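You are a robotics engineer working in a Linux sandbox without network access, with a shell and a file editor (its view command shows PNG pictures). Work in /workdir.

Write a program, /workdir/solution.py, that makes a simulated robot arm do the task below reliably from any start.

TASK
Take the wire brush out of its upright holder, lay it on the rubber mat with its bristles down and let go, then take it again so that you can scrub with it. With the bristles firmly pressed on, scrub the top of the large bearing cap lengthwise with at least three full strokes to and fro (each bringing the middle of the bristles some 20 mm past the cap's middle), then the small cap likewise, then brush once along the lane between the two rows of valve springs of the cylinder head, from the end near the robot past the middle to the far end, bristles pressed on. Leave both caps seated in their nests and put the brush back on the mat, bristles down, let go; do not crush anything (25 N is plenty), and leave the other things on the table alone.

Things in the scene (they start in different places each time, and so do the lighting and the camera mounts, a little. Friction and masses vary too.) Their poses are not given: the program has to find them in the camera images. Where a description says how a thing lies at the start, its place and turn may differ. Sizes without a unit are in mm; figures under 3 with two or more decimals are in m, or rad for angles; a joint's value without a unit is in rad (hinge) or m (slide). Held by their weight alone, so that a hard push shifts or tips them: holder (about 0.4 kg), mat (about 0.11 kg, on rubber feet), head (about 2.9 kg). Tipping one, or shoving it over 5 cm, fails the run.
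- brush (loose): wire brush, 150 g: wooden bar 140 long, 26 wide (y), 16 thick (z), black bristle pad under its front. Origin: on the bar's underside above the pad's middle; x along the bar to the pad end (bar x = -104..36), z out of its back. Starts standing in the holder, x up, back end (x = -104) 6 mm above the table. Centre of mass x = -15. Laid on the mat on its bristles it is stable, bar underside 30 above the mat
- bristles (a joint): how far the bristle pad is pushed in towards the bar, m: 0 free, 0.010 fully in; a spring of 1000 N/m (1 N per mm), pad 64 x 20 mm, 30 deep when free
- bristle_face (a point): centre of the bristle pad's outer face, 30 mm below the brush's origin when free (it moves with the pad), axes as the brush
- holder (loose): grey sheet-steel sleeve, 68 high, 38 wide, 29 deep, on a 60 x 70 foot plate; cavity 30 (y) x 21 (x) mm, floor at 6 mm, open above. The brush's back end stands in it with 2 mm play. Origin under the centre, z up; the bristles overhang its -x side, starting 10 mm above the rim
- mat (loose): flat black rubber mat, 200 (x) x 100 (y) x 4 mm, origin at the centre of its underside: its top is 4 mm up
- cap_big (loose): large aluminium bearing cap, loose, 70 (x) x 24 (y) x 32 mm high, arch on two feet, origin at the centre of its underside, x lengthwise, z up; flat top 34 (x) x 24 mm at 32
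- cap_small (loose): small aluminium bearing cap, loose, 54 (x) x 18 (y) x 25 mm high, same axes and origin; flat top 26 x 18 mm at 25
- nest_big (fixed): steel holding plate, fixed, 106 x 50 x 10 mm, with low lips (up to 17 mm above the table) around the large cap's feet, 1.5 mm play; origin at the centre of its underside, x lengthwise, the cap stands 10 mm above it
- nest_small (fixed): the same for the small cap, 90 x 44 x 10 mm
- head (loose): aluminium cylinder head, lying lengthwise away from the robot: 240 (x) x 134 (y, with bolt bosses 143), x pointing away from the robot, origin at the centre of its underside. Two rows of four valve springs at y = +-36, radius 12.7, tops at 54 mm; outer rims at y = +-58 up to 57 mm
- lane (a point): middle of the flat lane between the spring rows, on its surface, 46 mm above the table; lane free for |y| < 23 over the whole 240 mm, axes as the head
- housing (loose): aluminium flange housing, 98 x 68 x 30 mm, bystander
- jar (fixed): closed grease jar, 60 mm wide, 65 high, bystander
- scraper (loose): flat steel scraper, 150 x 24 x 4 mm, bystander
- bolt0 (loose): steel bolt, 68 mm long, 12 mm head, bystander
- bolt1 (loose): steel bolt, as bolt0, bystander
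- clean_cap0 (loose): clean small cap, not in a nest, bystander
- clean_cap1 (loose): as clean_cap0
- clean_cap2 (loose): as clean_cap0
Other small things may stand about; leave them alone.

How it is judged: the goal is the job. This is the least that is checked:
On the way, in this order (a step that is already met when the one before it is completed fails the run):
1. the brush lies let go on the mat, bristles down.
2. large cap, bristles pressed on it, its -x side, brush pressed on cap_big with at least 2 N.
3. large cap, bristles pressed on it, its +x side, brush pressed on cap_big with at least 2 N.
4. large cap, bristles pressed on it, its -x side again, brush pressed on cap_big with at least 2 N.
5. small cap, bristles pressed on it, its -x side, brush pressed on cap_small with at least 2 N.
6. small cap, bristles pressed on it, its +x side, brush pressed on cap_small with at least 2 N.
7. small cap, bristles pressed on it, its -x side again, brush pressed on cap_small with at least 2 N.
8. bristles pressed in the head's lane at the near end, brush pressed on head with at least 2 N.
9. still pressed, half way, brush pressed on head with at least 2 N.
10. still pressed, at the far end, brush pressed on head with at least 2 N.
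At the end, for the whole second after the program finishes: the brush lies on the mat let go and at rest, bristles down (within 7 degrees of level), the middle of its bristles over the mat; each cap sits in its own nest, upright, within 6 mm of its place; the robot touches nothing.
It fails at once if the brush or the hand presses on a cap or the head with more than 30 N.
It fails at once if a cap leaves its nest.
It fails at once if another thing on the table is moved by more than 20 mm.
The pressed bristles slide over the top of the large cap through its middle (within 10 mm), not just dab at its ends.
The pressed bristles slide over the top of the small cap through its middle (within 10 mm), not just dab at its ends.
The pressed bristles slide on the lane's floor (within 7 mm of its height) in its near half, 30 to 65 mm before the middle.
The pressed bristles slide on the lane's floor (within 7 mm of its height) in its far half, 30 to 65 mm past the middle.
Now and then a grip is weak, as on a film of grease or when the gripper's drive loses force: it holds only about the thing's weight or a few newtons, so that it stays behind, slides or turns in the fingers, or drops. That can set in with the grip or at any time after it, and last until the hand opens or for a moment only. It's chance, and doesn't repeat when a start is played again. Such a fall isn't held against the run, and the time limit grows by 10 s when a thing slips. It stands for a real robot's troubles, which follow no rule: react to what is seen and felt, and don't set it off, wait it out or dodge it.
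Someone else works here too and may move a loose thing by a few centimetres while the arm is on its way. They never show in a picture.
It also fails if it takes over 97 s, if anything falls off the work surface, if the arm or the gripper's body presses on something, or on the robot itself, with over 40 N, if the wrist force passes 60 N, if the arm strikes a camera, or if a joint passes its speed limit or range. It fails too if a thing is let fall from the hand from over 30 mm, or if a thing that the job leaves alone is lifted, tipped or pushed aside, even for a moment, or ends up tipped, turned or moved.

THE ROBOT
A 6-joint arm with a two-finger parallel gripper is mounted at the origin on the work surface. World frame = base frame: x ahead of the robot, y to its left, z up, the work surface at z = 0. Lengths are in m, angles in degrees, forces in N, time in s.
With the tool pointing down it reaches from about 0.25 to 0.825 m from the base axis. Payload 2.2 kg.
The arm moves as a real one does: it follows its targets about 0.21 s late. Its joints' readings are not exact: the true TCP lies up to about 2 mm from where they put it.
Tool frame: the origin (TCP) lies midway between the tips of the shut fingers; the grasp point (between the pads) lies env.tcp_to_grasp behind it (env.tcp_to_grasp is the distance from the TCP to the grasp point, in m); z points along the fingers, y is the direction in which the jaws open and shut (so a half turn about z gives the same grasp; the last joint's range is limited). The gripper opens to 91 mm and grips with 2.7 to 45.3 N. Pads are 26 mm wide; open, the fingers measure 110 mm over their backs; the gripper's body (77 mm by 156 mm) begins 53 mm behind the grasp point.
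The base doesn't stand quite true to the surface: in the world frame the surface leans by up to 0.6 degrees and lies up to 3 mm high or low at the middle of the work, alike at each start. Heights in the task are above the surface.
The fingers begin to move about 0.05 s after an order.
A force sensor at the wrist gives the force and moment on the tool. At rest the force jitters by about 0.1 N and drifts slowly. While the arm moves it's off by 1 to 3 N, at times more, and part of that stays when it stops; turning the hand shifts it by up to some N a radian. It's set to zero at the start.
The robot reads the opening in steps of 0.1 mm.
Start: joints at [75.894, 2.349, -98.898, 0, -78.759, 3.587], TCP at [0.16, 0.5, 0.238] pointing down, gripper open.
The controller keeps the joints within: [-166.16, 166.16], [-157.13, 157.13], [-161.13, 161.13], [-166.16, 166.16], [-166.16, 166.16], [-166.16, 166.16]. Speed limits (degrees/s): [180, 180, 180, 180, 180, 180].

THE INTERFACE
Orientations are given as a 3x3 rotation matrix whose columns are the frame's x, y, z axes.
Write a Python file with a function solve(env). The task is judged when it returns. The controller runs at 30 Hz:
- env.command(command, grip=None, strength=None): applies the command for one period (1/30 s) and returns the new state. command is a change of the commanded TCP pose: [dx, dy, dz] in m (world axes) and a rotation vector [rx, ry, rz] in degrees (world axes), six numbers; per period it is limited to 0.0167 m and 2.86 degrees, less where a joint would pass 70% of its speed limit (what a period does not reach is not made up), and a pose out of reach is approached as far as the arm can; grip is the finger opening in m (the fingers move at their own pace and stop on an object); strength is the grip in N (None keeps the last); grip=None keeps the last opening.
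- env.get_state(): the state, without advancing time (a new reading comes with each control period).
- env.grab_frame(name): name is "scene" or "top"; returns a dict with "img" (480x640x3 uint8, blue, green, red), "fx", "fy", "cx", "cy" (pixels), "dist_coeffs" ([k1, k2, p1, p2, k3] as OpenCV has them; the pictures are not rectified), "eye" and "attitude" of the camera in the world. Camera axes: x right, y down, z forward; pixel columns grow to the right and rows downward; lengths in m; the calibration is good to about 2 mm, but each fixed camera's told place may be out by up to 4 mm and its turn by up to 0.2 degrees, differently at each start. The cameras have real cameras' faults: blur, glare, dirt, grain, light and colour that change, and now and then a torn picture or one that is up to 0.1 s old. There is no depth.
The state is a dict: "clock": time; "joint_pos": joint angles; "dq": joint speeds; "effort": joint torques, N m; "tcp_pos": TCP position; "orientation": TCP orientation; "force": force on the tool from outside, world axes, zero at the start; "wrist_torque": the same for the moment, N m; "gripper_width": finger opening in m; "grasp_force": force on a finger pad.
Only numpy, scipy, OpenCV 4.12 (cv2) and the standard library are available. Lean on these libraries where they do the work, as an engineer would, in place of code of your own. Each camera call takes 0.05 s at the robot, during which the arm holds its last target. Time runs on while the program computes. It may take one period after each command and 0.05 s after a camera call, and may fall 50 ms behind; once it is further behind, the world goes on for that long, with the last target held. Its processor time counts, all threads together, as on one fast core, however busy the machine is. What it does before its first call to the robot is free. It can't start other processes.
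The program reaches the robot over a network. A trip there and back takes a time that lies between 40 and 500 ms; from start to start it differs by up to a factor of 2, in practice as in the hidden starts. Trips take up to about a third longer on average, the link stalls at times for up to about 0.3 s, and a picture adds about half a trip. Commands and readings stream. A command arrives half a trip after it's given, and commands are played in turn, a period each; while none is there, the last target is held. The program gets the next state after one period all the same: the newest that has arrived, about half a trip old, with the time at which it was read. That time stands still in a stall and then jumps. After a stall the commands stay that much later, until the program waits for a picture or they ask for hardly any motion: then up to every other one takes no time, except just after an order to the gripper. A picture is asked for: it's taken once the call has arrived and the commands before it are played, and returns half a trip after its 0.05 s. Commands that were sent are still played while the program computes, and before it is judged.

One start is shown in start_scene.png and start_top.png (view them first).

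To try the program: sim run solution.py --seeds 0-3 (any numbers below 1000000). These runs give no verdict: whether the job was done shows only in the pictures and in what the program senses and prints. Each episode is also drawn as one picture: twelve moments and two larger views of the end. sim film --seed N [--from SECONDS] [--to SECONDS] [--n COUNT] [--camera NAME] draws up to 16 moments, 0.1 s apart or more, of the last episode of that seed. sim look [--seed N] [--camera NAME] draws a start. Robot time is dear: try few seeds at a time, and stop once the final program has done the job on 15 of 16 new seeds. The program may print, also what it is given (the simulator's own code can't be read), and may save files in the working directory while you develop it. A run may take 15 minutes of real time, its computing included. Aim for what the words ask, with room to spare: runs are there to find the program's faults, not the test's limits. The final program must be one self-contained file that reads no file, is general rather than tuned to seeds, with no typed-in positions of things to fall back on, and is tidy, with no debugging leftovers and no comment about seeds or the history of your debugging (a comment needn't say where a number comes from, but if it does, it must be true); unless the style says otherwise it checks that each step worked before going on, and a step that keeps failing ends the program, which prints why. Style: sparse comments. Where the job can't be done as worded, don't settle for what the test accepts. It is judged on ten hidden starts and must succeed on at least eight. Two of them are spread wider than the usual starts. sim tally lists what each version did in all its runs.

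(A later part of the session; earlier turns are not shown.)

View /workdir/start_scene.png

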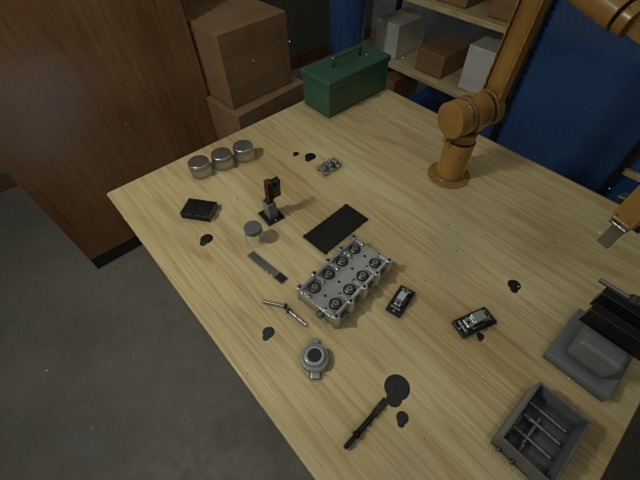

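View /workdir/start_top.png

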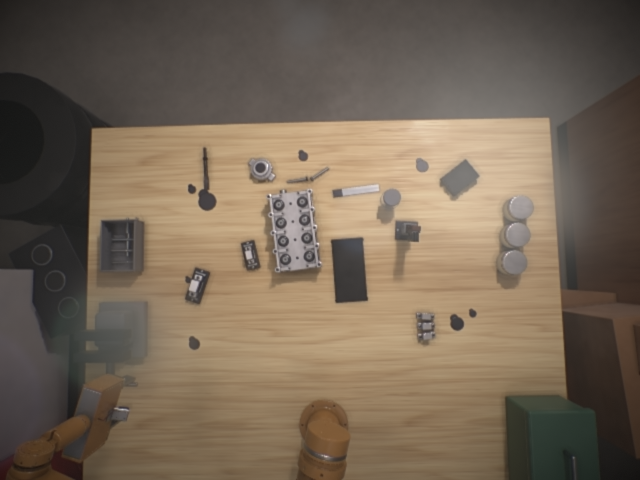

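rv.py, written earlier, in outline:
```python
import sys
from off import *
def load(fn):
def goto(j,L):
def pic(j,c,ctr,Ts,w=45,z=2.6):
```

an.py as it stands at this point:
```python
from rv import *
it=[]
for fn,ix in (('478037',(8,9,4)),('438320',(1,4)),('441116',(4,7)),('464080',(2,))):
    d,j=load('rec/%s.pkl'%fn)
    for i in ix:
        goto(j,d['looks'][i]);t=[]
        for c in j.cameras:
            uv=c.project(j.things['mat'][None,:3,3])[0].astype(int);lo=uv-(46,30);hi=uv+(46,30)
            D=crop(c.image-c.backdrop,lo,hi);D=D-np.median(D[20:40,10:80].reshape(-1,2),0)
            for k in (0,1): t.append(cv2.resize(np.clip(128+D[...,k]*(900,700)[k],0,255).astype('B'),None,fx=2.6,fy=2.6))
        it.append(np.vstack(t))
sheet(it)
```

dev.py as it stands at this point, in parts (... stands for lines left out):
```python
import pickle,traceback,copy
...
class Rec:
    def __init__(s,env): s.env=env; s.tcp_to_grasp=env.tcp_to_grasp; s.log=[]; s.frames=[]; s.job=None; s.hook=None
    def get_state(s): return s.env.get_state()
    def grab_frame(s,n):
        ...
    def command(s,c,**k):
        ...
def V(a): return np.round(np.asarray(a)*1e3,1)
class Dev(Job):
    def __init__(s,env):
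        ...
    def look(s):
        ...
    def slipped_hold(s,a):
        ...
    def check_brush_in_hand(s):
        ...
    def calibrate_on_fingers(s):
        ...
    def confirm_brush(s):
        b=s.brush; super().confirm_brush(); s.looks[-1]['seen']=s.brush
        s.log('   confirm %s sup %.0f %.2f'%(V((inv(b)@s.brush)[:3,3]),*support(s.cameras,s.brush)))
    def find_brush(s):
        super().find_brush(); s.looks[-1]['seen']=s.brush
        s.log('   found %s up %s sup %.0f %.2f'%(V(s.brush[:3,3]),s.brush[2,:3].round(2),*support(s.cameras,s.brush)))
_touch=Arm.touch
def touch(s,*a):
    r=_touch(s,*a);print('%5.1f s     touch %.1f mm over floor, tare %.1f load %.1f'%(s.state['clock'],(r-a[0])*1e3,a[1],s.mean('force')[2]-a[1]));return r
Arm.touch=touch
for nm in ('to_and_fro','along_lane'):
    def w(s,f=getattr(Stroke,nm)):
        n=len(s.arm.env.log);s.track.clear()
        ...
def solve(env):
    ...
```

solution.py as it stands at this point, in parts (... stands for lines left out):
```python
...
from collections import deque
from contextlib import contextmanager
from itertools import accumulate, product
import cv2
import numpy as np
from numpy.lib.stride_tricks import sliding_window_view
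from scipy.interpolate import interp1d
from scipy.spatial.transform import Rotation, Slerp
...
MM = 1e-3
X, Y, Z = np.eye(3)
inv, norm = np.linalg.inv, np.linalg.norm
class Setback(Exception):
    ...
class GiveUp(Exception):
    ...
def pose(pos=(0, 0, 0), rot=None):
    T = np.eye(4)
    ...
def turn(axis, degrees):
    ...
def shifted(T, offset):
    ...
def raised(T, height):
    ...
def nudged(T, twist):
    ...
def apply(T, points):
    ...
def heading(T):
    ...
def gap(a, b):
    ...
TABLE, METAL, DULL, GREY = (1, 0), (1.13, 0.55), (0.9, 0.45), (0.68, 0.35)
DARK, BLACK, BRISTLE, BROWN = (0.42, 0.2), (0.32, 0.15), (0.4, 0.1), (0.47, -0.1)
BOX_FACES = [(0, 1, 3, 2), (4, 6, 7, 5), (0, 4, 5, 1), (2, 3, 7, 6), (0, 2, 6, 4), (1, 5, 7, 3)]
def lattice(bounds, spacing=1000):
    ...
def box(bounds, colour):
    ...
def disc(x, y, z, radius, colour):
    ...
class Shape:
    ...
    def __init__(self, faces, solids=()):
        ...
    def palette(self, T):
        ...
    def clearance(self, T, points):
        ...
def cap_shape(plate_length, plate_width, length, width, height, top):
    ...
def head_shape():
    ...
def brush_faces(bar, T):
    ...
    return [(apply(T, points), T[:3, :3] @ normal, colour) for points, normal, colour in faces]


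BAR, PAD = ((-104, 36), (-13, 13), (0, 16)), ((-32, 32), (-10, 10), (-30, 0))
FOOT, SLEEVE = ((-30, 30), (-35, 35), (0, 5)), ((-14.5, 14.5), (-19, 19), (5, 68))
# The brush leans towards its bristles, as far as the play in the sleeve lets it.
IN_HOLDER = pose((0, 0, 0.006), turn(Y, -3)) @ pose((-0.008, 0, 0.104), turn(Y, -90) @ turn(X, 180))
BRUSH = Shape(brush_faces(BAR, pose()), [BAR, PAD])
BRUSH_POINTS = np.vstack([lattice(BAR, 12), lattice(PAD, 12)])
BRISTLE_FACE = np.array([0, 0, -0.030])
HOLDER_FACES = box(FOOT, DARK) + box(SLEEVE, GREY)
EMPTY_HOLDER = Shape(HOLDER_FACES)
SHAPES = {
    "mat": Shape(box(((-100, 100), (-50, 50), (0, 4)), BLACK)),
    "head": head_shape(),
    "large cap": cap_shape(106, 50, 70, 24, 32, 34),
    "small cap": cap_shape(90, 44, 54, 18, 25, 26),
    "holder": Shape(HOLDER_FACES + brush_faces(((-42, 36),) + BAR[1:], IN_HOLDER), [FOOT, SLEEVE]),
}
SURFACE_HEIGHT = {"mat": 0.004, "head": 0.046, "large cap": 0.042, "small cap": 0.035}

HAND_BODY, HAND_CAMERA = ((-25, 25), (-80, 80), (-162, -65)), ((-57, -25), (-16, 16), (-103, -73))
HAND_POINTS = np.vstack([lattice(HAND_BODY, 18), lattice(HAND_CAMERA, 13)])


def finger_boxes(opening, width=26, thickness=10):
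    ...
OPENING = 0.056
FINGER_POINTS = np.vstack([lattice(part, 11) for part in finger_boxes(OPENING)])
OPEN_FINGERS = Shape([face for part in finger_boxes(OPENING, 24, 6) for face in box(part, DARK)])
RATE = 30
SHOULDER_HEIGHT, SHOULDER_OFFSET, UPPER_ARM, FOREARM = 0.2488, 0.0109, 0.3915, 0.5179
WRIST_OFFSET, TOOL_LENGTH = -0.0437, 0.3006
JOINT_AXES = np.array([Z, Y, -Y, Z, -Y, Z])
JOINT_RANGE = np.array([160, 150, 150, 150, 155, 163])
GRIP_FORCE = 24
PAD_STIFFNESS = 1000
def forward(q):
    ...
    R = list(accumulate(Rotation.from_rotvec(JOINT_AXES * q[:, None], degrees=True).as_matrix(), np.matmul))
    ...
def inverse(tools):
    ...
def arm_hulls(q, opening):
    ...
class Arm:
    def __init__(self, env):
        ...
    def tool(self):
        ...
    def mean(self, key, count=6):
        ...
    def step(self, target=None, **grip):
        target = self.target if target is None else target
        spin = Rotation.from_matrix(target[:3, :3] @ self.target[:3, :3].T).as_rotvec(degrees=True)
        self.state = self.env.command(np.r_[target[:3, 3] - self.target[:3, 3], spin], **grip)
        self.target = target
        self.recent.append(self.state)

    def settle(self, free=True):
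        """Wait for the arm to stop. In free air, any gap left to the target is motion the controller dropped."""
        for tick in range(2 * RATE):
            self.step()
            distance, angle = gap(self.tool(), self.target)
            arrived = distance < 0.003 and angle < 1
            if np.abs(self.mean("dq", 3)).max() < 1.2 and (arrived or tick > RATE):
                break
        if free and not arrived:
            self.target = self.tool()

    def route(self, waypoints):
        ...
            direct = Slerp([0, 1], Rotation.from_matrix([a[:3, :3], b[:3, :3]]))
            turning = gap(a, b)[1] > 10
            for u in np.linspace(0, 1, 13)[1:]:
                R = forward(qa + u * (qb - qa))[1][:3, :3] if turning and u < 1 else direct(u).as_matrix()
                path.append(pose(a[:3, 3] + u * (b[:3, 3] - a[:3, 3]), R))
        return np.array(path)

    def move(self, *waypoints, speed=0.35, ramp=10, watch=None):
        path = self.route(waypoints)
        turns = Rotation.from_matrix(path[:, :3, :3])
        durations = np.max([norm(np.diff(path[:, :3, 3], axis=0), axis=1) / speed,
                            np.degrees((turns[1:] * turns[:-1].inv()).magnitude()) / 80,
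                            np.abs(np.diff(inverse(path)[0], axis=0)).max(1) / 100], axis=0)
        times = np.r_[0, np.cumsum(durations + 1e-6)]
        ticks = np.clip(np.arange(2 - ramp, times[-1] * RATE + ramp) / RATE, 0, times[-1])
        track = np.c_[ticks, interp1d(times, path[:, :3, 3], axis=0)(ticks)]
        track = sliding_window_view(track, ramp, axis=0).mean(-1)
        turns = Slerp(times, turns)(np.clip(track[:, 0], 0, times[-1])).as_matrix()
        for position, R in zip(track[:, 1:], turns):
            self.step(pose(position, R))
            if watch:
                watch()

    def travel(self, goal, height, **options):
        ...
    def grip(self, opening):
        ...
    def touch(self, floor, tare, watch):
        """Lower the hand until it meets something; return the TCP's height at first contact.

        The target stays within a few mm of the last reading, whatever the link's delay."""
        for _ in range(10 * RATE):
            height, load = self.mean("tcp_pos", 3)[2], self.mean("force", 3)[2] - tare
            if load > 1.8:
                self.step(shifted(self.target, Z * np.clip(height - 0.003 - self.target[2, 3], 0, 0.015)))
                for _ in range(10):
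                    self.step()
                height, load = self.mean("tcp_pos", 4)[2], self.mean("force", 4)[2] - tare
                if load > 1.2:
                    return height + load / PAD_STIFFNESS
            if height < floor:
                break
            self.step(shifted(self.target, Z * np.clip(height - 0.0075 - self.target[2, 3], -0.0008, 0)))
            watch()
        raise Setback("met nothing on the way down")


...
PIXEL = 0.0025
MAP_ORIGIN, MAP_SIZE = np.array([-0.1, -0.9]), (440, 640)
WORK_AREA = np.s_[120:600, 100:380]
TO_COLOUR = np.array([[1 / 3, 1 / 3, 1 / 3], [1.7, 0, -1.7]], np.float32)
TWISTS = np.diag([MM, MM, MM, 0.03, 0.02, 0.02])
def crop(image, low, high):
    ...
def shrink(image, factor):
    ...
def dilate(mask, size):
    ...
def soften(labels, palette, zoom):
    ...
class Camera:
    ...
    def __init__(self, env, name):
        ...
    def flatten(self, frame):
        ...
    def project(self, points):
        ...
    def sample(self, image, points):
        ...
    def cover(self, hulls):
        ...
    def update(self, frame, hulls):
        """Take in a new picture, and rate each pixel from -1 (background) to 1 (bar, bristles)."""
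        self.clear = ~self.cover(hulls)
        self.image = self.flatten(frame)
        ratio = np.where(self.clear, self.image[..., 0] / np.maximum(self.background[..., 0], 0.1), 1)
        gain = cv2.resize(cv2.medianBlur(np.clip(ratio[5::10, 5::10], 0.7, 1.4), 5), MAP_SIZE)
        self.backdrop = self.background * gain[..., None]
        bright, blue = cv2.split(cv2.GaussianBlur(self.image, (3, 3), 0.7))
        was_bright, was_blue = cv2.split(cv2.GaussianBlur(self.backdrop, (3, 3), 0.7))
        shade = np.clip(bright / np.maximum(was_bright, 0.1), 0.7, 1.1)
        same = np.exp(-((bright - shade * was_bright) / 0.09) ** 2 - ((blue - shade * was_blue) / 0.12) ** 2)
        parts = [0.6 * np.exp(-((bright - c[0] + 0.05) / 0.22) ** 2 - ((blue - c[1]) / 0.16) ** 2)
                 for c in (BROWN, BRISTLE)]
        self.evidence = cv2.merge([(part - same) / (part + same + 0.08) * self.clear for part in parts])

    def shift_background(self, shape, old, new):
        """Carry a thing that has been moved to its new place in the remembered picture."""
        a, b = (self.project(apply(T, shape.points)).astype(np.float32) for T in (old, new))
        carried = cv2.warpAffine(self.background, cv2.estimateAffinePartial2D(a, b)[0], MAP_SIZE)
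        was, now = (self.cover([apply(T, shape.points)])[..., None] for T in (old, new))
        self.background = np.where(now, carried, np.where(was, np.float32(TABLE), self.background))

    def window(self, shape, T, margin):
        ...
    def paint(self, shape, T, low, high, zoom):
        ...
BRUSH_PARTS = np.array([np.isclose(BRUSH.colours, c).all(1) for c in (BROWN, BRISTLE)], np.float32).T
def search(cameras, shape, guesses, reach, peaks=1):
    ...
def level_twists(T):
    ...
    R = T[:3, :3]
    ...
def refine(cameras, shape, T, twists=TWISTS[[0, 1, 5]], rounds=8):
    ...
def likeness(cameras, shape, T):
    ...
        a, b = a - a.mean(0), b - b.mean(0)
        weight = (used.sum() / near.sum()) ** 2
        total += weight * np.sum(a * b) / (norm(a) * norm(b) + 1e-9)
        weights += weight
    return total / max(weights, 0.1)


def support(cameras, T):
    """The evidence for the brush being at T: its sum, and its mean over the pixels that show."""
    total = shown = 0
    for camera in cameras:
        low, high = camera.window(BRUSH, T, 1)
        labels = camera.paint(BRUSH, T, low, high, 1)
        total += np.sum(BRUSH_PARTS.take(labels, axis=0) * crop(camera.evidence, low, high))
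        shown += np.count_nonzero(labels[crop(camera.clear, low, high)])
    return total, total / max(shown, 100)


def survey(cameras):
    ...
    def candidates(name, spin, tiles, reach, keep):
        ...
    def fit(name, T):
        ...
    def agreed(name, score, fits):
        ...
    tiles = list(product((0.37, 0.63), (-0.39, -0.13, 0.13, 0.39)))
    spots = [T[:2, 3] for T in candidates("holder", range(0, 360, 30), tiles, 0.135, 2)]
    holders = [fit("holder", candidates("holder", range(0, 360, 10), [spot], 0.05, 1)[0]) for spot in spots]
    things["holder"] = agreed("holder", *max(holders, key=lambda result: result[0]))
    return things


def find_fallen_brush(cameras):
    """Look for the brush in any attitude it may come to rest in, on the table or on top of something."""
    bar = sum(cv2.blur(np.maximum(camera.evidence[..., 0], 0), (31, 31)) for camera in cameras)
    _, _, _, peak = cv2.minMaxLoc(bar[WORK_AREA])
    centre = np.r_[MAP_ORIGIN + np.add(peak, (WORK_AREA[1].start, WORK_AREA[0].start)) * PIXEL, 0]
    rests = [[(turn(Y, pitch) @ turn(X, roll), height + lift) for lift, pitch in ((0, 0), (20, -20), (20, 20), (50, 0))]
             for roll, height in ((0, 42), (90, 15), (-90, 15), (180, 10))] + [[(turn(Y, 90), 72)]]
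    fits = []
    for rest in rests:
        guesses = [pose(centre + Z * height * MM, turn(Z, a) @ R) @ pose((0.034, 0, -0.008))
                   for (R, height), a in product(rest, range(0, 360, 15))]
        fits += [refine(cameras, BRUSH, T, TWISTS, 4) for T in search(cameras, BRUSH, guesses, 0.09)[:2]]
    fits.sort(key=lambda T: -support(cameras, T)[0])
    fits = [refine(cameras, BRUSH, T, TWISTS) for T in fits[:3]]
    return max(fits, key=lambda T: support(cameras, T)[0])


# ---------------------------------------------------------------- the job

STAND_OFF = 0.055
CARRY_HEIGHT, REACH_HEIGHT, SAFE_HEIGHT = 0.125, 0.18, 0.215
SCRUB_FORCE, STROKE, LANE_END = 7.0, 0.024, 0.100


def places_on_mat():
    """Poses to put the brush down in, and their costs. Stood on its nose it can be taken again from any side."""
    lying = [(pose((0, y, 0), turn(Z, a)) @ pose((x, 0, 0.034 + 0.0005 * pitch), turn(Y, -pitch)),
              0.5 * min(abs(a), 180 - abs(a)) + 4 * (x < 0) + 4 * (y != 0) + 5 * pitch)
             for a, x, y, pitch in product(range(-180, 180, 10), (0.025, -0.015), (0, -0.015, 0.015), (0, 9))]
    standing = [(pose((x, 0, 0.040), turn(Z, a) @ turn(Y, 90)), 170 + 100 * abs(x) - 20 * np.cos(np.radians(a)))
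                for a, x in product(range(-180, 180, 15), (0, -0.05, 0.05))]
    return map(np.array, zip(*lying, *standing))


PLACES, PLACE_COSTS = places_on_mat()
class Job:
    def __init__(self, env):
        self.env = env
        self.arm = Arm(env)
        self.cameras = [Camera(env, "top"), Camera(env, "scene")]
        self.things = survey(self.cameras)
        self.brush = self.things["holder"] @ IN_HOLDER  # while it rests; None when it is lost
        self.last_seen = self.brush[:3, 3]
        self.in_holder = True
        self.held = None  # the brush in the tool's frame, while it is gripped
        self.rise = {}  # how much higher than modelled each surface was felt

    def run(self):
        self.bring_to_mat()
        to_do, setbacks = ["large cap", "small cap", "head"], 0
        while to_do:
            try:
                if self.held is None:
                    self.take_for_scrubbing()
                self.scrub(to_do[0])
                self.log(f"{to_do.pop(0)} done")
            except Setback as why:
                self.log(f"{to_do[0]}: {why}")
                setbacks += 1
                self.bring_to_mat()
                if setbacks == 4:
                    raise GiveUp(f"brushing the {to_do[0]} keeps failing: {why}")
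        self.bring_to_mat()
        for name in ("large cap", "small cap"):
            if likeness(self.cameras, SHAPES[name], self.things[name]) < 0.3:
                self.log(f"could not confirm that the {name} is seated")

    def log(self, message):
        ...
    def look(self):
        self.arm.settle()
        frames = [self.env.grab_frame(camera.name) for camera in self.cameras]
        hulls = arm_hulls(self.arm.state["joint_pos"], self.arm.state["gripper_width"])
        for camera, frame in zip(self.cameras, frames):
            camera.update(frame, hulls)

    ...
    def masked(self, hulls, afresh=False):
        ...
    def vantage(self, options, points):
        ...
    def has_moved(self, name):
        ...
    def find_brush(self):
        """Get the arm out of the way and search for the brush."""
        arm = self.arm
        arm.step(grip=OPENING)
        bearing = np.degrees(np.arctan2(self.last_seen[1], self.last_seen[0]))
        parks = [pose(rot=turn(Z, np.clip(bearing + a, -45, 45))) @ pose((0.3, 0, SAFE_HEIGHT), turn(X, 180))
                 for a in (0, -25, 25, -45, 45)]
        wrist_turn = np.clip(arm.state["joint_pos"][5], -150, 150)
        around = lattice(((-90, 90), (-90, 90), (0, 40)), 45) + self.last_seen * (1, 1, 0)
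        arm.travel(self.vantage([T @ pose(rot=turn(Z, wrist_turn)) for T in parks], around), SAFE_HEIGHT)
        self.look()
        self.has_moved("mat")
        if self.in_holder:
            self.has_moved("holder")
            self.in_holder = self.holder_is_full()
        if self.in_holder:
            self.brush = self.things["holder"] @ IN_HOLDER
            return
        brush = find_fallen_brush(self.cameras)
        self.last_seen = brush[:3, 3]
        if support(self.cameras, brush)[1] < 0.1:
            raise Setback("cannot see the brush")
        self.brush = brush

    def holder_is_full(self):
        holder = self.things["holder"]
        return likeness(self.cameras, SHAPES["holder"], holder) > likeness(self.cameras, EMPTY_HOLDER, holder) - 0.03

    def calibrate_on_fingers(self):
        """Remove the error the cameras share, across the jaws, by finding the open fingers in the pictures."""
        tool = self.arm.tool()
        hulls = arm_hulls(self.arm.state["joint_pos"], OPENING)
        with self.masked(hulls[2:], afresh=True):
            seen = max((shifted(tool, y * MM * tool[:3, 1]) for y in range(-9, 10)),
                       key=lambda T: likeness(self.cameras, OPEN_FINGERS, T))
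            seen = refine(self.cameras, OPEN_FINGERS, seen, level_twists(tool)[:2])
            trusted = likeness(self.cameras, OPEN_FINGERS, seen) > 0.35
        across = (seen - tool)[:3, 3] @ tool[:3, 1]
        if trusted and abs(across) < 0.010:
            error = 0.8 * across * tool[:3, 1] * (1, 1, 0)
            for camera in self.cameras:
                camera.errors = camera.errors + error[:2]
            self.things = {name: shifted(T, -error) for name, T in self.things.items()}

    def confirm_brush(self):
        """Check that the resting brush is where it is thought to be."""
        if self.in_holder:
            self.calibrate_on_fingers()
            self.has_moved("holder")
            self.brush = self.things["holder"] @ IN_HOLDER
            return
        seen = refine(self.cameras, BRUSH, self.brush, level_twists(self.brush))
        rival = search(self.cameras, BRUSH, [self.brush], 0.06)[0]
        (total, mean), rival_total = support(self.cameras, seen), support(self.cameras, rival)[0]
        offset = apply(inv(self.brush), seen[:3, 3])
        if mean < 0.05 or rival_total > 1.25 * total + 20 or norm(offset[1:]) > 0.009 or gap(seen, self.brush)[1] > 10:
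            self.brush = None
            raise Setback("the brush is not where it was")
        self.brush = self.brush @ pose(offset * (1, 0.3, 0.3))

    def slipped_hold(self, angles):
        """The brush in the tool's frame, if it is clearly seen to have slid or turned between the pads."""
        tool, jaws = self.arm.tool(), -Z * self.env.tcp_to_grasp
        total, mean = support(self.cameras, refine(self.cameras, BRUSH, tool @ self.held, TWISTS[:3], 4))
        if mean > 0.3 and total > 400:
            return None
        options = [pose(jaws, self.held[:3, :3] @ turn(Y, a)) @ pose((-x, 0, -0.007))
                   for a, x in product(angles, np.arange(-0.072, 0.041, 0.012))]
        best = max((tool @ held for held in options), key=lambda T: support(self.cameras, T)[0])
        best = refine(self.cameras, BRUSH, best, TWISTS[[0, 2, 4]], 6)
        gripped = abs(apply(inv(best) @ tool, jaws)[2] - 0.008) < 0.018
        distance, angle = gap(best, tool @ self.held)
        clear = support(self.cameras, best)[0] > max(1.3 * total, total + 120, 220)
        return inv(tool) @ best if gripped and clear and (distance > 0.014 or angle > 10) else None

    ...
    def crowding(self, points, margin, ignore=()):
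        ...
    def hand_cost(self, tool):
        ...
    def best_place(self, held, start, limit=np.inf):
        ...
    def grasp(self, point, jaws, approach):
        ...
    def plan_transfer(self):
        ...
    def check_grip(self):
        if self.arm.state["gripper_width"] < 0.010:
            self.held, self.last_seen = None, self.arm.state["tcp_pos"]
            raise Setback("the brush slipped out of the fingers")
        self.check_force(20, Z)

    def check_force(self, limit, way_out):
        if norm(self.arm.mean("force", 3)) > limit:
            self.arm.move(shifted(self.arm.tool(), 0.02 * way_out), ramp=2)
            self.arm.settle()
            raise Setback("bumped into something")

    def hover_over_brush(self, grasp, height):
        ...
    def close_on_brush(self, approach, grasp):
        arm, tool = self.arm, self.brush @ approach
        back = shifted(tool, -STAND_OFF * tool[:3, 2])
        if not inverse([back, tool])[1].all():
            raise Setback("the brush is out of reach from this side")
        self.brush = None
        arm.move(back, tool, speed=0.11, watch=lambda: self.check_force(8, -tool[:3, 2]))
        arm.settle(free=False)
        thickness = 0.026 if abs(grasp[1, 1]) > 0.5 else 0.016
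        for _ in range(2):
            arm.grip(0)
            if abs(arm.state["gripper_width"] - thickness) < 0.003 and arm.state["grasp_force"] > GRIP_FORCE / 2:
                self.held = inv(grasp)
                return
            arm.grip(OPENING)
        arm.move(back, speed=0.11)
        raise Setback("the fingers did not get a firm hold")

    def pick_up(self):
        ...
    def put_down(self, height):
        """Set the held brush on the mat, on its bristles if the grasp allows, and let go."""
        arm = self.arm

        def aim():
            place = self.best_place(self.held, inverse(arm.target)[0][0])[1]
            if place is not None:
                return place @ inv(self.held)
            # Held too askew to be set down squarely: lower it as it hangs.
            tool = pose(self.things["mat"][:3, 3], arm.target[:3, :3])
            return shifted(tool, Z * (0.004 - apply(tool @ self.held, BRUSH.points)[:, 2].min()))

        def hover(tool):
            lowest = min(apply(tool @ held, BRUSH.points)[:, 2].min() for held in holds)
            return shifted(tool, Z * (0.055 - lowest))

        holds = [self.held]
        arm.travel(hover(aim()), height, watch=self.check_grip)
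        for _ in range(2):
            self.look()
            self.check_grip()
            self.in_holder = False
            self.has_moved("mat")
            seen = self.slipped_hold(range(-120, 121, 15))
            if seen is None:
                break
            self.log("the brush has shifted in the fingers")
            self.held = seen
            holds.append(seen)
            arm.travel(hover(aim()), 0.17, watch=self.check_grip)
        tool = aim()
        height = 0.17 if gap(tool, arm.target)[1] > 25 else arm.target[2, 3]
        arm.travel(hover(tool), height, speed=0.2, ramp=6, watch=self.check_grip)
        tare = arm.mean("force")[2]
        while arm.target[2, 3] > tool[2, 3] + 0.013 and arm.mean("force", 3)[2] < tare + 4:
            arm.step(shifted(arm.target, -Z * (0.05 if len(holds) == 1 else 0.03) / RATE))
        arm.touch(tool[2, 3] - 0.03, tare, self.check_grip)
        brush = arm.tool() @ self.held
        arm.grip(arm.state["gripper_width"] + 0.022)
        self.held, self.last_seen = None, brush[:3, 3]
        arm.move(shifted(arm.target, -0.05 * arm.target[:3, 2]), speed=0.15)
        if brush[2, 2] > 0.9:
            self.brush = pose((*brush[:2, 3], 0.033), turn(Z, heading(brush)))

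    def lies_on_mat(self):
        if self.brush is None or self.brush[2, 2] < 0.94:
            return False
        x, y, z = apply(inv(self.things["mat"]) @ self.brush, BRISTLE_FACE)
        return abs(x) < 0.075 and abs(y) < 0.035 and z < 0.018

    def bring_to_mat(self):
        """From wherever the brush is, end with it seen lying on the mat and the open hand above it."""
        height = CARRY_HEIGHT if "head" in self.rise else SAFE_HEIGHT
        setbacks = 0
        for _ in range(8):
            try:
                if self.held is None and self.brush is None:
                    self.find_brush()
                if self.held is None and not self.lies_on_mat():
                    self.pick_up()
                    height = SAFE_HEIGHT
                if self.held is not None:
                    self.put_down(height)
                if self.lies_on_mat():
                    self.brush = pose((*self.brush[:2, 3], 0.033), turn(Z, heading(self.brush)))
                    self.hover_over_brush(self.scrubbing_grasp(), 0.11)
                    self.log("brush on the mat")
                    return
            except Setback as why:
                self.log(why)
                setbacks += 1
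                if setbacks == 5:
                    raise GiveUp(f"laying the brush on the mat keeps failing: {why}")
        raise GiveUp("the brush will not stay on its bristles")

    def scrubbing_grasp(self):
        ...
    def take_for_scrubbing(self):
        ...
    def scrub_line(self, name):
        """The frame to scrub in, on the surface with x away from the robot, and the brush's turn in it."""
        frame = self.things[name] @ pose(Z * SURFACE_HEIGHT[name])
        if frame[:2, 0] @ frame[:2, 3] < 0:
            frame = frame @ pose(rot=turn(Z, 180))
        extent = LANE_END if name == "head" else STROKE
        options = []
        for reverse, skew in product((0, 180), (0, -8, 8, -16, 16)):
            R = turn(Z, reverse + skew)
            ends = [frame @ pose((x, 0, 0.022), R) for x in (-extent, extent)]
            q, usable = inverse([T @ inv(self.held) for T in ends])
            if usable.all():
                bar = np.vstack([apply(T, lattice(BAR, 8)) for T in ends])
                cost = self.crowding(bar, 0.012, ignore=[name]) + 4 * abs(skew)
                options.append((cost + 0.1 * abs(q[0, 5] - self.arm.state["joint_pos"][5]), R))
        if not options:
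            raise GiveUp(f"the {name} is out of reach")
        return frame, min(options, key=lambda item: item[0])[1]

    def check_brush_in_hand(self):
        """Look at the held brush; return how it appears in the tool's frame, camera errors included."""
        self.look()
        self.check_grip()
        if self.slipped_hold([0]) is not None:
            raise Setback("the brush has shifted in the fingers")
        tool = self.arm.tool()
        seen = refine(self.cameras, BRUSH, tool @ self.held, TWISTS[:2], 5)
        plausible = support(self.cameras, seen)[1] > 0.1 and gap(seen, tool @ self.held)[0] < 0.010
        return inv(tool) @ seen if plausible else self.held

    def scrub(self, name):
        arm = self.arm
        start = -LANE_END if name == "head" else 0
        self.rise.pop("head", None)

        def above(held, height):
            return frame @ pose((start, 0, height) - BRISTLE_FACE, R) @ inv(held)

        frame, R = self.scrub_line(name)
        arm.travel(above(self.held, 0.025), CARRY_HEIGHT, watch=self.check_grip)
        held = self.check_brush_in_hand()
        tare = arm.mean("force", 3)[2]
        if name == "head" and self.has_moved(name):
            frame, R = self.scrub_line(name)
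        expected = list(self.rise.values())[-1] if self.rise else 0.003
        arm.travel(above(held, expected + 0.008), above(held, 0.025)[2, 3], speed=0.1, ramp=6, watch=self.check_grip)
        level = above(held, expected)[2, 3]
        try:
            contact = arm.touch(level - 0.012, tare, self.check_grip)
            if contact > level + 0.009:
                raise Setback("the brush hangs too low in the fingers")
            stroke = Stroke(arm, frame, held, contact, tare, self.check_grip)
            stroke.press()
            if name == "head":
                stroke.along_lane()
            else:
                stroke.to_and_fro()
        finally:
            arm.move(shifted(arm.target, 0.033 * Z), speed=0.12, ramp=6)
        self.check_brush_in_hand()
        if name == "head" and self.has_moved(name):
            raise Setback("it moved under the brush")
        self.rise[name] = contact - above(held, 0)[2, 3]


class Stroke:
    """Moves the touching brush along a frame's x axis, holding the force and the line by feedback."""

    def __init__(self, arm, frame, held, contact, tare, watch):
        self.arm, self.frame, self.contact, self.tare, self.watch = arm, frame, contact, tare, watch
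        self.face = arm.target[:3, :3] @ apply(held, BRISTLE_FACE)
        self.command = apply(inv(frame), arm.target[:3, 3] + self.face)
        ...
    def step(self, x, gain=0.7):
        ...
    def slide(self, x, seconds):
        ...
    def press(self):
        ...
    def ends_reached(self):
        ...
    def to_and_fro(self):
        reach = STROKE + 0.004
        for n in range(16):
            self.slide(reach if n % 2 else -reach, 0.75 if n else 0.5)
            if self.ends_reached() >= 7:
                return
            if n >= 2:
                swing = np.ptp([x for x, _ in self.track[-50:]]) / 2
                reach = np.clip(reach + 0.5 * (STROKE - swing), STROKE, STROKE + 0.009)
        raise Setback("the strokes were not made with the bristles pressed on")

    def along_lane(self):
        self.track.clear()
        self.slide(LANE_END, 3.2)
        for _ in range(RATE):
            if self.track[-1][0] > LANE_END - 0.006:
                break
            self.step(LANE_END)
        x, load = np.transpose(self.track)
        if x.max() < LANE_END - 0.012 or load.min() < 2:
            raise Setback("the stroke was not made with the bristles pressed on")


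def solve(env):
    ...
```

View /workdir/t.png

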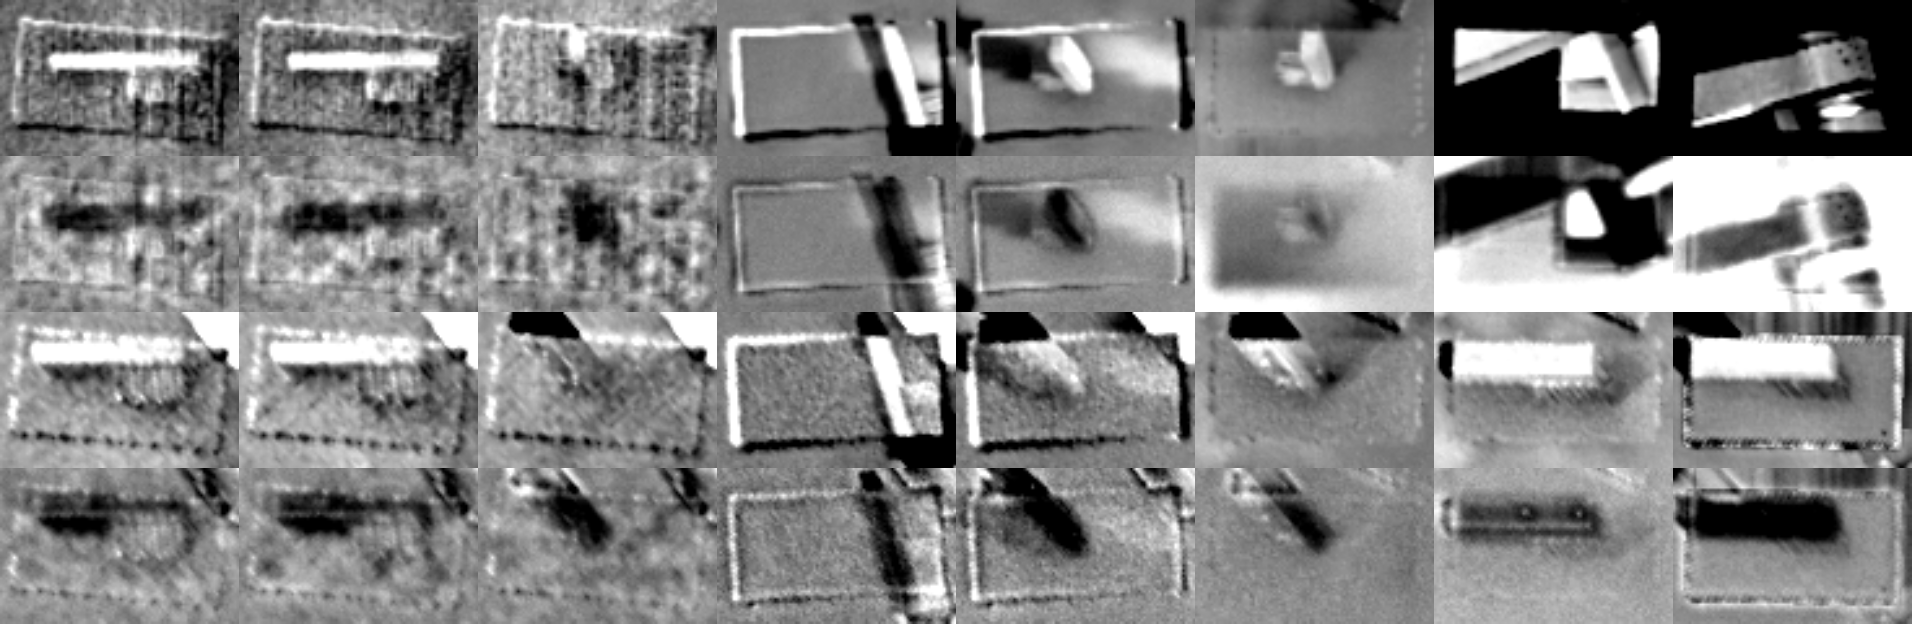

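```bash
cd /workdir; python3 - <<'E'
s=open('solution.py').read()
def rep(a,b,n=1):
    global s
    assert s.count(a)==n,(a,s.count(a)); s=s.replace(a,b)
def between(a,b,new):
    global s
    i=s.index(a);j=s.index(b,i);s=s[:i]+new+s[j:]
between("        parts = [0.6","    def shift_background",'''        def resembles(colour, bright, blue):
            return np.exp(-((bright - colour[0] + 0.05) / 0.22) ** 2 - ((blue - colour[1]) / 0.16) ** 2)

        parts = [0.6 * resembles(colour, bright, blue) for colour in (BROWN, BRISTLE)]
        bar, bristles = [(part - same) / (part + same + 0.08) for part in parts]
        # Against black, the bristles show only as a slightly lighter patch.
        on_black = resembles(BRISTLE, was_bright, was_blue)
        bristles += on_black * (np.clip((bright - was_bright) / 0.06, -0.3, 0.5) * (bar < 0) - bristles)
        self.evidence = cv2.merge([bar * self.clear, bristles * self.clear])

''')
rep('''/ 0.12) ** 2)
        def resembles''','''/ 0.12) ** 2)

        def resembles''')
between("def find_fallen_brush","# ---------------------------------------------------------------- the job",'''def find_loose_brush(cameras, before):
    """Look for the brush in any attitude it may come to rest in; near ties go to the attitude it had before."""
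    def score(T):
        return support(cameras, T)[0] * (1 + 0.08 * max(np.trace(T[:3, :3].T @ before[:3, :3]) - 1, 0))

    bar = sum(cv2.blur(np.maximum(camera.evidence[..., 0], 0), (31, 31)) for camera in cameras)
    _, _, _, peak = cv2.minMaxLoc(bar[WORK_AREA])
    centre = np.r_[MAP_ORIGIN + np.add(peak, (WORK_AREA[1].start, WORK_AREA[0].start)) * PIXEL, 0]
    props = ((0, 0), (20, -20), (20, 20), (48, 0))
    rests = [[(turn(Y, pitch) @ turn(X, roll), height + lift) for lift, pitch in props]
             for roll, height in ((0, 40), (90, 15), (-90, 15), (180, 10))] + [[(ON_NOSE[:3, :3], 72)]]
    fits = []
    for rest in rests:
        guesses = [pose(centre + Z * height * MM, turn(Z, a) @ R) @ pose(-BAR_MIDDLE)
                   for (R, height), a in product(rest, range(0, 360, 15))]
        fits.append(refine(cameras, BRUSH, search(cameras, BRUSH, guesses, 0.09)[0], TWISTS, 4))
    best = max(fits, key=score)
    twins = [best @ pose(BAR_MIDDLE, turn(axis, 180)) @ pose(-BAR_MIDDLE) for axis in (X, Y, Z)]
    fits = [refine(cameras, BRUSH, T, TWISTS, 5) for T in sorted(fits + twins, key=score)[-3:]]
    slid = search(cameras, BRUSH, [before @ pose(rot=turn(before[2, :3], a)) for a in (0, -12, 12)], 0.08)[0]
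    return max(fits + [refine(cameras, BRUSH, slid, level_twists(slid))], key=score)


''')
rep("BRISTLE_FACE = np.array([0, 0, -0.030])","BRISTLE_FACE, BAR_MIDDLE = np.array([0, 0, -0.030]), np.array([-0.034, 0, 0.008])")
rep("BRUSH = Shape(","ON_NOSE = pose((0, 0, 0.040), turn(Y, 84))\nBRUSH = Shape(")
rep("(pose((x, 0, 0.040), turn(Z, a) @ turn(Y, 90)),","(pose((x, 0, 0), turn(Z, a)) @ ON_NOSE,")
# last_seen becomes a pose
rep("self.last_seen = self.brush[:3, 3]","self.last_seen = self.brush")
rep("np.arctan2(self.last_seen[1], self.last_seen[0])","np.arctan2(self.last_seen[1, 3], self.last_seen[0, 3])")
rep("self.last_seen * (1, 1, 0)","self.last_seen[:3, 3] * (1, 1, 0)")
between('''        if self.in_holder:
            self.has_moved("holder")
            self.in_holder''',"    def calibrate_on_fingers",'''        if self.in_holder:
            full, empty = (likeness(self.cameras, shape, self.things["holder"]) for shape in (SHAPES["holder"], EMPTY_HOLDER))
            self.in_holder = empty < max(full + 0.03, 0.5)
        if self.in_holder:
            self.has_moved("holder")
            self.brush = self.things["holder"] @ IN_HOLDER
            return
        brush = find_loose_brush(self.cameras, self.last_seen)
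        if support(self.cameras, brush)[1] < 0.03:
            self.last_seen = pose(brush[:3, 3], self.last_seen[:3, :3])
            raise Setback("cannot see the brush")
        self.brush = self.last_seen = brush

''')
between("        seen = refine(self.cameras, BRUSH, self.brush, level","    def slipped_hold",'''        seen = refine(self.cameras, BRUSH, self.brush, level_twists(self.brush)[:2])
        rival = search(self.cameras, BRUSH, [self.brush], 0.06)[0]
        total, rival_total = (support(self.cameras, T)[0] for T in (seen, rival))
        offset = apply(inv(self.brush), seen[:3, 3])
        elsewhere = rival_total > max(1.2 * total, total + 80) and gap(rival, seen)[0] > 0.01
        if total < -20 or elsewhere or norm(offset[1:]) > 0.010:
            self.brush = None
            raise Setback("the brush is not where it was")
        self.brush = self.last_seen = self.brush @ pose(offset * (1, 0.4, 0.4))

''')
rep("self.held, self.last_seen = None, self.arm.state[\"tcp_pos\"]","self.held, self.last_seen = None, self.arm.tool() @ self.held")
between("        tool = aim()\n        height","    def lies_on_mat",'''        tool = aim()
        if gap(hover(tool), arm.target)[0] > 0.002 or gap(tool, arm.target)[1] > 0.5:
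            height = 0.17 if gap(tool, arm.target)[1] > 25 else arm.target[2, 3]
            arm.travel(hover(tool), height, speed=0.2, ramp=6, watch=self.check_grip)
        on_bristles = (tool @ self.held)[2, 2] > 0.9
        tare, speed = arm.mean("force")[2], 0.07 if len(holds) == 1 else 0.03
        while arm.target[2, 3] > tool[2, 3] + 0.012 and arm.mean("force", 3)[2] < tare + 4:
            arm.step(shifted(arm.target, -Z * speed / RATE))
        arm.touch(tool[2, 3] - 0.03, tare, self.check_grip, lead=0.007 if on_bristles else 0.004)
        brush = arm.tool() @ self.held
        arm.grip(arm.state["gripper_width"] + 0.022)
        self.held, self.last_seen = None, brush
        arm.move(shifted(arm.target, -0.05 * arm.target[:3, 2]), speed=0.2, ramp=6)
        if on_bristles:
            self.brush = self.last_seen = levelled(brush)
        elif brush[2, 0] < -0.97:
            self.brush = self.last_seen = shifted(brush, Z * (ON_NOSE[2, 3] - brush[2, 3]))

''')
rep("self.brush = pose((*self.brush[:2, 3], 0.033), turn(Z, heading(self.brush)))","self.brush = levelled(self.brush)")
rep("def places_on_mat():",'''def levelled(brush):
    return pose((*brush[:2, 3], 0.033), turn(Z, heading(brush)))


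def places_on_mat():''')
between("    def touch","        raise Setback(\"met nothing",'''    def touch(self, floor, tare, watch, lead=0.0075):
        """Lower the hand until it meets something; return the TCP's height at first contact.

        The target stays within `lead` of the last reading, whatever the link's delay."""
        for _ in range(10 * RATE):
            height, load = self.mean("tcp_pos", 3)[2], self.mean("force", 3)[2] - tare
            if load > 1.8:
                self.step(shifted(self.target, Z * np.clip(height - 0.35 * lead - self.target[2, 3], 0, 0.015)))
                for _ in range(8):
                    self.step()
                height, load = self.mean("tcp_pos", 4)[2], self.mean("force", 4)[2] - tare
                if load > 1.2:
                    return height + load / PAD_STIFFNESS
            if height < floor:
                break
            self.step(shifted(self.target, Z * np.clip(height - lead - self.target[2, 3], -0.0008, 0)))
            watch()
''')
# look: grab while the last of the motion dies away
rep('''    def settle(self, free=True):''','''    def settle(self, free=True, joint_speed=1.5):''')
rep('.max() < 1.2 and','.max() < joint_speed and')
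rep("arrived = distance < 0.003 and angle < 1","arrived = distance < 0.002 + 0.001 * joint_speed and angle < 1")
rep('''        self.arm.settle()
        frames = [self.env.grab_frame(camera.name) for camera in self.cameras]
''','''        self.arm.settle(joint_speed=2.5)
        frames = [self.env.grab_frame(camera.name) for camera in self.cameras]
        for _ in range(3):
            self.arm.step()
''')
rep('tare, speed = arm.mean("force")[2]','tare, speed = arm.mean("force", 3)[2]')
rep("speed=0.35, ramp=10","speed=0.4, ramp=10")
rep(".magnitude()) / 80",".magnitude()) / 83")
rep("arm.move(back, tool, speed=0.11,","arm.move(back, tool, speed=0.13, ramp=8,")
# checks between jobs
between("            arm.move(shifted(arm.target, 0.033","class Stroke",'''            arm.move(shifted(arm.target, 0.025 * Z), speed=0.14, ramp=5)
        if name == "head":
            self.check_brush_in_hand()
            if self.has_moved(name):
                raise Setback("it moved under the brush")
        self.rise[name] = contact - above(held, 0)[2, 3]
        self.unchecked = None if name == "head" else name


''')
between("        to_do, setbacks =","        self.bring_to_mat()\n        for name in",'''        setbacks = 0
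        while len(self.rise) < len(SURFACES):
            name = next(name for name in SURFACES if name not in self.rise)
            try:
                if self.held is None:
                    self.take_for_scrubbing()
                self.scrub(name)
                self.log(f"{name} brushed")
            except Setback as why:
                self.log(f"{name}: {why}")
                setbacks += 1
                self.bring_to_mat()
                if setbacks == 4:
                    raise GiveUp(f"brushing the {name} keeps failing: {why}")
''')
rep('''SURFACE_HEIGHT = {"mat": 0.004, "head": 0.046, "large cap": 0.042, "small cap": 0.035}''','''SURFACES = {"large cap": 0.042, "small cap": 0.035, "head": 0.046}  # heights in m, in working order''')
rep("SURFACE_HEIGHT[name]","SURFACES[name]")
rep("self.rise = {}  # how much higher than modelled each surface was felt","self.rise = {}  # for each surface brushed, how much higher than modelled it was felt\n        self.unchecked = None  # a surface brushed since the brush was last seen in the hand")
rep('''        self.rise.pop("head", None)
''','')
rep('''        if self.slipped_hold([0]) is not None:
            raise''','''        unchecked, self.unchecked = self.unchecked, None
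        if self.slipped_hold([0]) is not None:
            self.rise.pop(unchecked, None)
            raise''')
rep("        setbacks = 0\n        for _ in range(8):","        self.unchecked, setbacks = None, 0\n        for _ in range(8):")
rep('''            self.slide(reach if n % 2 else -reach, 0.75 if n else 0.5)
            if self.ends_reached() >= 7:
                return
''','''            self.slide(reach if n % 2 else -reach, 0.7 if n else 0.45)
            for _ in range(RATE // 2 if self.ends_reached() >= 6 else 0):
                self.step(self.command[0])
                if self.ends_reached() >= 7 and abs(self.track[-1][0] - self.command[0]) < 0.007:
                    return
''')
rep("self.slide(LANE_END, 3.2)","self.slide(LANE_END, 2.8)")
open('solution.py','w').write(s)
E
cat > an.py <<'E'
from rv import *
for fn,ix in (('478037',(1,4,8,9)),('438320',(1,4)),('441116',(1,4))):
    d,j=load('rec/%s.pkl'%fn)
    for i in ix:
        goto(j,d['looks'][i]);t=time.process_time();T=find_loose_brush(j.cameras,pose((.4,0,.2),turn(X,45)))
        print(fn,i,T[:3,3]*1e3,'up',T[2,:3],'x',T[:3,0],'z',T[:3,2],'%.0f %.2f'%support(j.cameras,T),'%.2f s'%(time.process_time()-t))
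E
export OMP_NUM_THREADS=1 OPENBLAS_NUM_THREADS=1; python3 an.py; mkdir -p keep; cp rec/478037.pkl rec/438320.pkl rec/441116.pkl keep/
mk(){ (cat solution.py dev.py inj.py; echo "DROP=inject($1)") > t2.py; }
mk "'put_down',1,1.3,'drop'"; sim run t2.py --seeds 6,7
```

```text
478037 1 [ 520.01 -224.22   12.77] up [-0.01 -1.    0.09] x [ 0.21  0.98 -0.01] z [-0.97  0.21  0.09] 806 0.42 0.84 s
478037 4 [ 418.46 -286.4    42.52] up [-1.   -0.06  0.03] x [ 0.06 -0.01 -1.  ] z [0.57 0.82 0.03] 409 0.30 0.89 s
478037 8 [ 459.66 -285.63   15.01] up [0.02 0.99 0.15] x [1.   0.   0.02] z [-0.   -0.99  0.15] 3 0.00 0.99 s
478037 9 [ 459.77 -285.06   16.3 ] up [0.03 0.99 0.15] x [1.   0.   0.03] z [-0.   -0.99  0.15] -0 -0.00 0.90 s
438320 1 [ 479.48 -202.04   17.  ] up [ 0.02 -0.99  0.14] x [0.29 0.96 0.02] z [-0.95  0.29  0.14] 920 0.47 0.88 s
438320 4 [ 388.62 -249.11   40.74] up [-0.99 -0.01  0.1 ] x [ 0.1  -0.03 -0.99] z [ 0.96 -0.27  0.1 ] 715 0.40 0.97 s
441116 1 [ 445.11 -365.51    9.07] up [-0.08 -0.99  0.08] x [ 0.74 -0.66 -0.08] z [0.67 0.74 0.08] 1026 0.45 0.96 s
441116 4 [ 477.09 -253.83   35.58] up [-1.   -0.    0.09] x [ 0.08 -0.03 -1.  ] z [ 0.96 -0.28  0.09] 519 0.31 0.93 s
seed 6: ran (25.81 s, 2.62 s of it while the program computed)
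  peaks (forces smoothed over 0.04 s; joint_speed as a share of its limit): {'wrist_N': 2.58, 'joint_speed': 0.54}
  printed:
                  calib [-0.4  0.9]
      5.3 s     confirm [ 0. -1. -0.] sup -896 -0.52
     10.5 s  ## inject drop
     11.5 s  the brush slipped out of the fingers
     13.6 s     found [ 495.4 -215.5   11.9] up [-0.01 -1.    0.01] sup 491 0.26
     16.8 s     confirm [ 0.  -0.  -0.7] sup 460 0.26
     23.7 s     hold sup 159 0.11
    Traceback (most recent call last):
      File "/workdir/t2.py", line 1192, in solve
        j.run(); print('job done; rise',{k:float(V(v)) for k,v in j.rise.items()})
        ~~~~~^^
      File "/workdir/t2.py", line 638, in run
        self.bring_to_mat()
        ~~~~~~~~~~~~~~~~~^^
      File "/workdir/t2.py", line 969, in bring_to_mat
        self.put_down(height)
        ~~~~~~~~~~~~~^^^^^^^^
      File "/workdir/t2.py", line 1205, in g
        return f(*a)
      File "/workdir/t2.py", line 941, in put_down
        arm.touch(tool[2, 3] - 0.03, tare, self.check_grip, lead=0.007 if on_bristles else 0.004)
        ~~~~~~~~~^^^^^^^^^^^^^^^^^^^^^^^^^^^^^^^^^^^^^^^^^^^^^^^^^^^^^^^^^^^^^^^^^^^^^^^^^^^^^^^^
    TypeError: touch() got an unexpected keyword argument 'lead'
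    
    /workdir/rec/478037.pkl
seed 7: ran (24.69 s, 2.51 s of it while the program computed)
  peaks (forces smoothed over 0.04 s; joint_speed as a share of its limit): {'wrist_N': 2.34, 'joint_speed': 0.53}
  printed:
                  calib [0.1 1.5]
      5.3 s     confirm [ 0.  -1.5 -0. ] sup -611 -0.41
      9.5 s  ## inject drop
     10.4 s  the brush slipped out of the fingers
     12.5 s     found [ 504.  -204.    18.1] up [ 0.04 -0.98  0.2 ] sup 1068 0.57
     15.9 s     confirm [-1.  -0.  -0.1] sup 1060 0.58
     22.6 s     hold sup 545 0.35
    Traceback (most recent call last):
      File "/workdir/t2.py", line 1192, in solve
        j.run(); print('job done; rise',{k:float(V(v)) for k,v in j.rise.items()})
        ~~~~~^^
      File "/workdir/t2.py", line 638, in run
        self.bring_to_mat()
        ~~~~~~~~~~~~~~~~~^^
      File "/workdir/t2.py", line 969, in bring_to_mat
        self.put_down(height)
        ~~~~~~~~~~~~~^^^^^^^^
      File "/workdir/t2.py", line 1205, in g
        return f(*a)
      File "/workdir/t2.py", line 941, in put_down
        arm.touch(tool[2, 3] - 0.03, tare, self.check_grip, lead=0.007 if on_bristles else 0.004)
        ~~~~~~~~~^^^^^^^^^^^^^^^^^^^^^^^^^^^^^^^^^^^^^^^^^^^^^^^^^^^^^^^^^^^^^^^^^^^^^^^^^^^^^^^^
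    TypeError: touch() got an unexpected keyword argument 'lead'
    
    /workdir/rec/438320.pkl
seed 6 drawn, picture: /workdir/pics/film_35_6.png
seed 7 drawn, picture: /workdir/pics/film_35_7.png
2 run
```

```bash
cd /workdir; python3 - <<'E'
s=open('solution.py').read()
def rep(a,b,n=1):
    global s
    assert s.count(a)==n,(a,s.count(a)); s=s.replace(a,b)
rep("def support(cameras, T):","def support(cameras, T, least=-1):")
rep("* crop(camera.evidence, low, high))","* np.maximum(crop(camera.evidence, low, high), least))")
rep("if support(self.cameras, brush)[1] < 0.03:","if support(self.cameras, brush, least=0)[0] < 250:")
rep('''        if total < -20 or elsewhere or''','''        if support(self.cameras, seen, least=-0.3)[0] < -10 or elsewhere or''')
open('solution.py','w').write(s)
E
sed -i 's/def touch(s,\*a):/def touch(s,*a,**k):/; s/_touch(s,\*a);/_touch(s,*a,**k);/' dev.py
sed -i "s#rec/%s#keep/%s#; s/support(j.cameras,T),/support(j.cameras,T,0),/" an.py; export OMP_NUM_THREADS=1 OPENBLAS_NUM_THREADS=1; python3 an.py | cut -c1-12,110-; wc solution.py
mk(){ (cat solution.py dev.py inj.py; echo "DROP=inject($1)") > t2.py; }
mk "'put_down',1,1.3,'drop'"; sim run t2.py --seeds 6; mk "'scrub',1,0.8,'drop'"; sim run t2.py --seeds 7,8;  mk "'scrub',1,6.0,'weak'"; sim run t2.py --seeds 9
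```

```text
478037 1 [ 51 0.88 s
478037 4 [ 4.92 s
478037 8 [ 4 s
478037 9 [ 4 s
438320 1 [ 40.85 s
438320 4 [ 39 0.92 s
441116 1 [ 40.99 s
441116 4 [ 40 0.92 s
 1143  6601 55093 solution.py
seed 6: ran (42.34 s, 2.81 s of it while the program computed)
  peaks (forces smoothed over 0.04 s; joint_speed as a share of its limit): {'wrist_N': 7.72, 'joint_speed': 0.54}
  printed:
                  calib [-0.4  0.9]
      5.2 s     confirm [ 0. -1. -0.] sup -911 -0.53
     10.5 s  ## inject drop
     11.4 s  the brush slipped out of the fingers
     13.5 s     found [ 499.8 -214.4   13.4] up [-0.   -1.    0.04] sup 556 0.30
     16.8 s     confirm [ 0.2 -0.  -0.4] sup 495 0.28
     23.7 s     hold sup 232 0.16
     26.2 s     touch 40.7 mm over floor, tare -1.0 load 8.8
     30.6 s     confirm [-0.4 -1.6 -1.4] sup 221 0.14
     35.8 s     hold sup 297 0.38
     38.0 s     touch 35.9 mm over floor, tare -1.4 load 4.5
     41.0 s     confirm [3.2 0.6 0. ] sup 310 0.21
     41.0 s  brush on the mat
    stopped ## recovered
    /workdir/rec/478037.pkl
seed 6 drawn, picture: /workdir/pics/film_36_6.png
1 run
seed 7: ran (38.12 s, 5.89 s of it while the program computed)
  peaks (forces smoothed over 0.04 s; joint_speed as a share of its limit): {'wrist_N': 4.09, 'joint_speed': 0.49}
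  printed:
                  calib [0.1 1.5]
      5.4 s     confirm [ 0.  -1.5 -0. ] sup -615 -0.41
     12.2 s     hold sup 442 0.37
     14.5 s     touch 30.9 mm over floor, tare -1.3 load 4.5
     19.4 s     confirm [-1.1  0.7  0. ] sup 499 0.37
     19.4 s  brush on the mat
     23.4 s  ## inject drop
     24.3 s  large cap: the brush slipped out of the fingers
     26.6 s     found [418.8 -20.7  11.9] up [ 0.03 -1.    0.01] sup 1173 0.64
     26.6 s  no safe way to take the brush as it lies
     29.3 s     found [419.5 -20.7  12.8] up [ 0.02 -1.   -0.03] sup 1180 0.65
     29.3 s  no safe way to take the brush as it lies
     31.5 s     found [419.5 -20.7  12.8] up [ 0.02 -1.   -0.03] sup 1178 0.65
     31.5 s  no safe way to take the brush as it lies
     33.9 s     found [419.6 -20.7  12.7] up [ 0.03 -1.   -0.03] sup 1178 0.65
     33.9 s  no safe way to take the brush as it lies
     36.1 s     found [419.5 -20.7  12.7] up [ 0.03 -1.   -0.03] sup 1178 0.65
     36.1 s  no safe way to take the brush as it lies
    stopped laying the brush on the mat keeps failing: no safe way to take the brush as it lies
    /workdir/rec/438320.pkl
seed 8: ran (41.34 s, 4.86 s of it while the program computed)
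  peaks (forces smoothed over 0.04 s; joint_speed as a share of its limit): {'wrist_N': 3.86, 'joint_speed': 0.44}; upsets: ['mat was moved 16 mm at 7.9 s']
  printed:
                  calib [0. 0.]
      6.3 s     confirm [0. 0. 0.] sup -1157 -0.59
     14.3 s  the mat has moved by 12 mm
     14.3 s     hold sup 35 0.04
     16.6 s     touch 38.4 mm over floor, tare -1.2 load 4.5
     19.7 s  the brush is not where it was
     22.0 s     found [ 489.6 -171.2   33.5] up [0.02 0.21 0.98] sup 367 0.16
     24.9 s  the brush is not where it was
     27.1 s     found [ 489.5 -171.2   33.5] up [0.02 0.21 0.98] sup 353 0.16
     29.9 s  the brush is not where it was
     32.1 s     found [ 489.6 -171.1   33.5] up [0.02 0.21 0.98] sup 383 0.17
     34.9 s  the brush is not where it was
     37.1 s     found [ 489.6 -171.2   33.5] up [0.02 0.21 0.98] sup 362 0.16
     39.8 s  the brush is not where it was
    stopped laying the brush on the mat keeps failing: the brush is not where it was
    /workdir/rec/472041.pkl
seed 7 drawn, picture: /workdir/pics/film_38_7.png
seed 8 drawn, picture: /workdir/pics/film_38_8.png
2 run
seed 9: ran (38.63 s, 1.84 s of it while the program computed)
  peaks (forces smoothed over 0.04 s; joint_speed as a share of its limit): {'wrist_N': 5.66, 'joint_speed': 0.47}; upsets: ['mat was moved 22 mm at 12.3 s']
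  printed:
                  calib [-0.  0.]
      6.2 s     confirm [ 0.  -0.1 -0. ] sup -1089 -0.56
     13.5 s  the mat has moved by 23 mm
     13.5 s     hold sup 205 0.31
     15.8 s     touch 39.4 mm over floor, tare -1.5 load 5.0
     19.0 s     confirm [2.6 1.6 0. ] sup 602 0.47
     19.0 s  brush on the mat
     24.1 s     hold sup -195 -0.31
                  seen [0. 0.]
     25.9 s     touch 14.7 mm over floor, tare -1.7 load 4.8
     27.9 s  ## inject weak
                x [-24.9  23.3] y [-2.5  2.5] load 1.0 5.4 7.1 sink -5.5
     28.9 s  large cap: the brush gives way in the fingers
     32.2 s     hold sup 86 0.17
     34.8 s     touch 27.8 mm over floor, tare -1.8 load 5.2
     37.2 s     confirm [-0.4  1.5  0. ] sup 617 0.48
     37.2 s  brush on the mat
    stopped ## recovered
    /workdir/rec/449199.pkl
seed 9 drawn, picture: /workdir/pics/film_39_9.png
1 run
```

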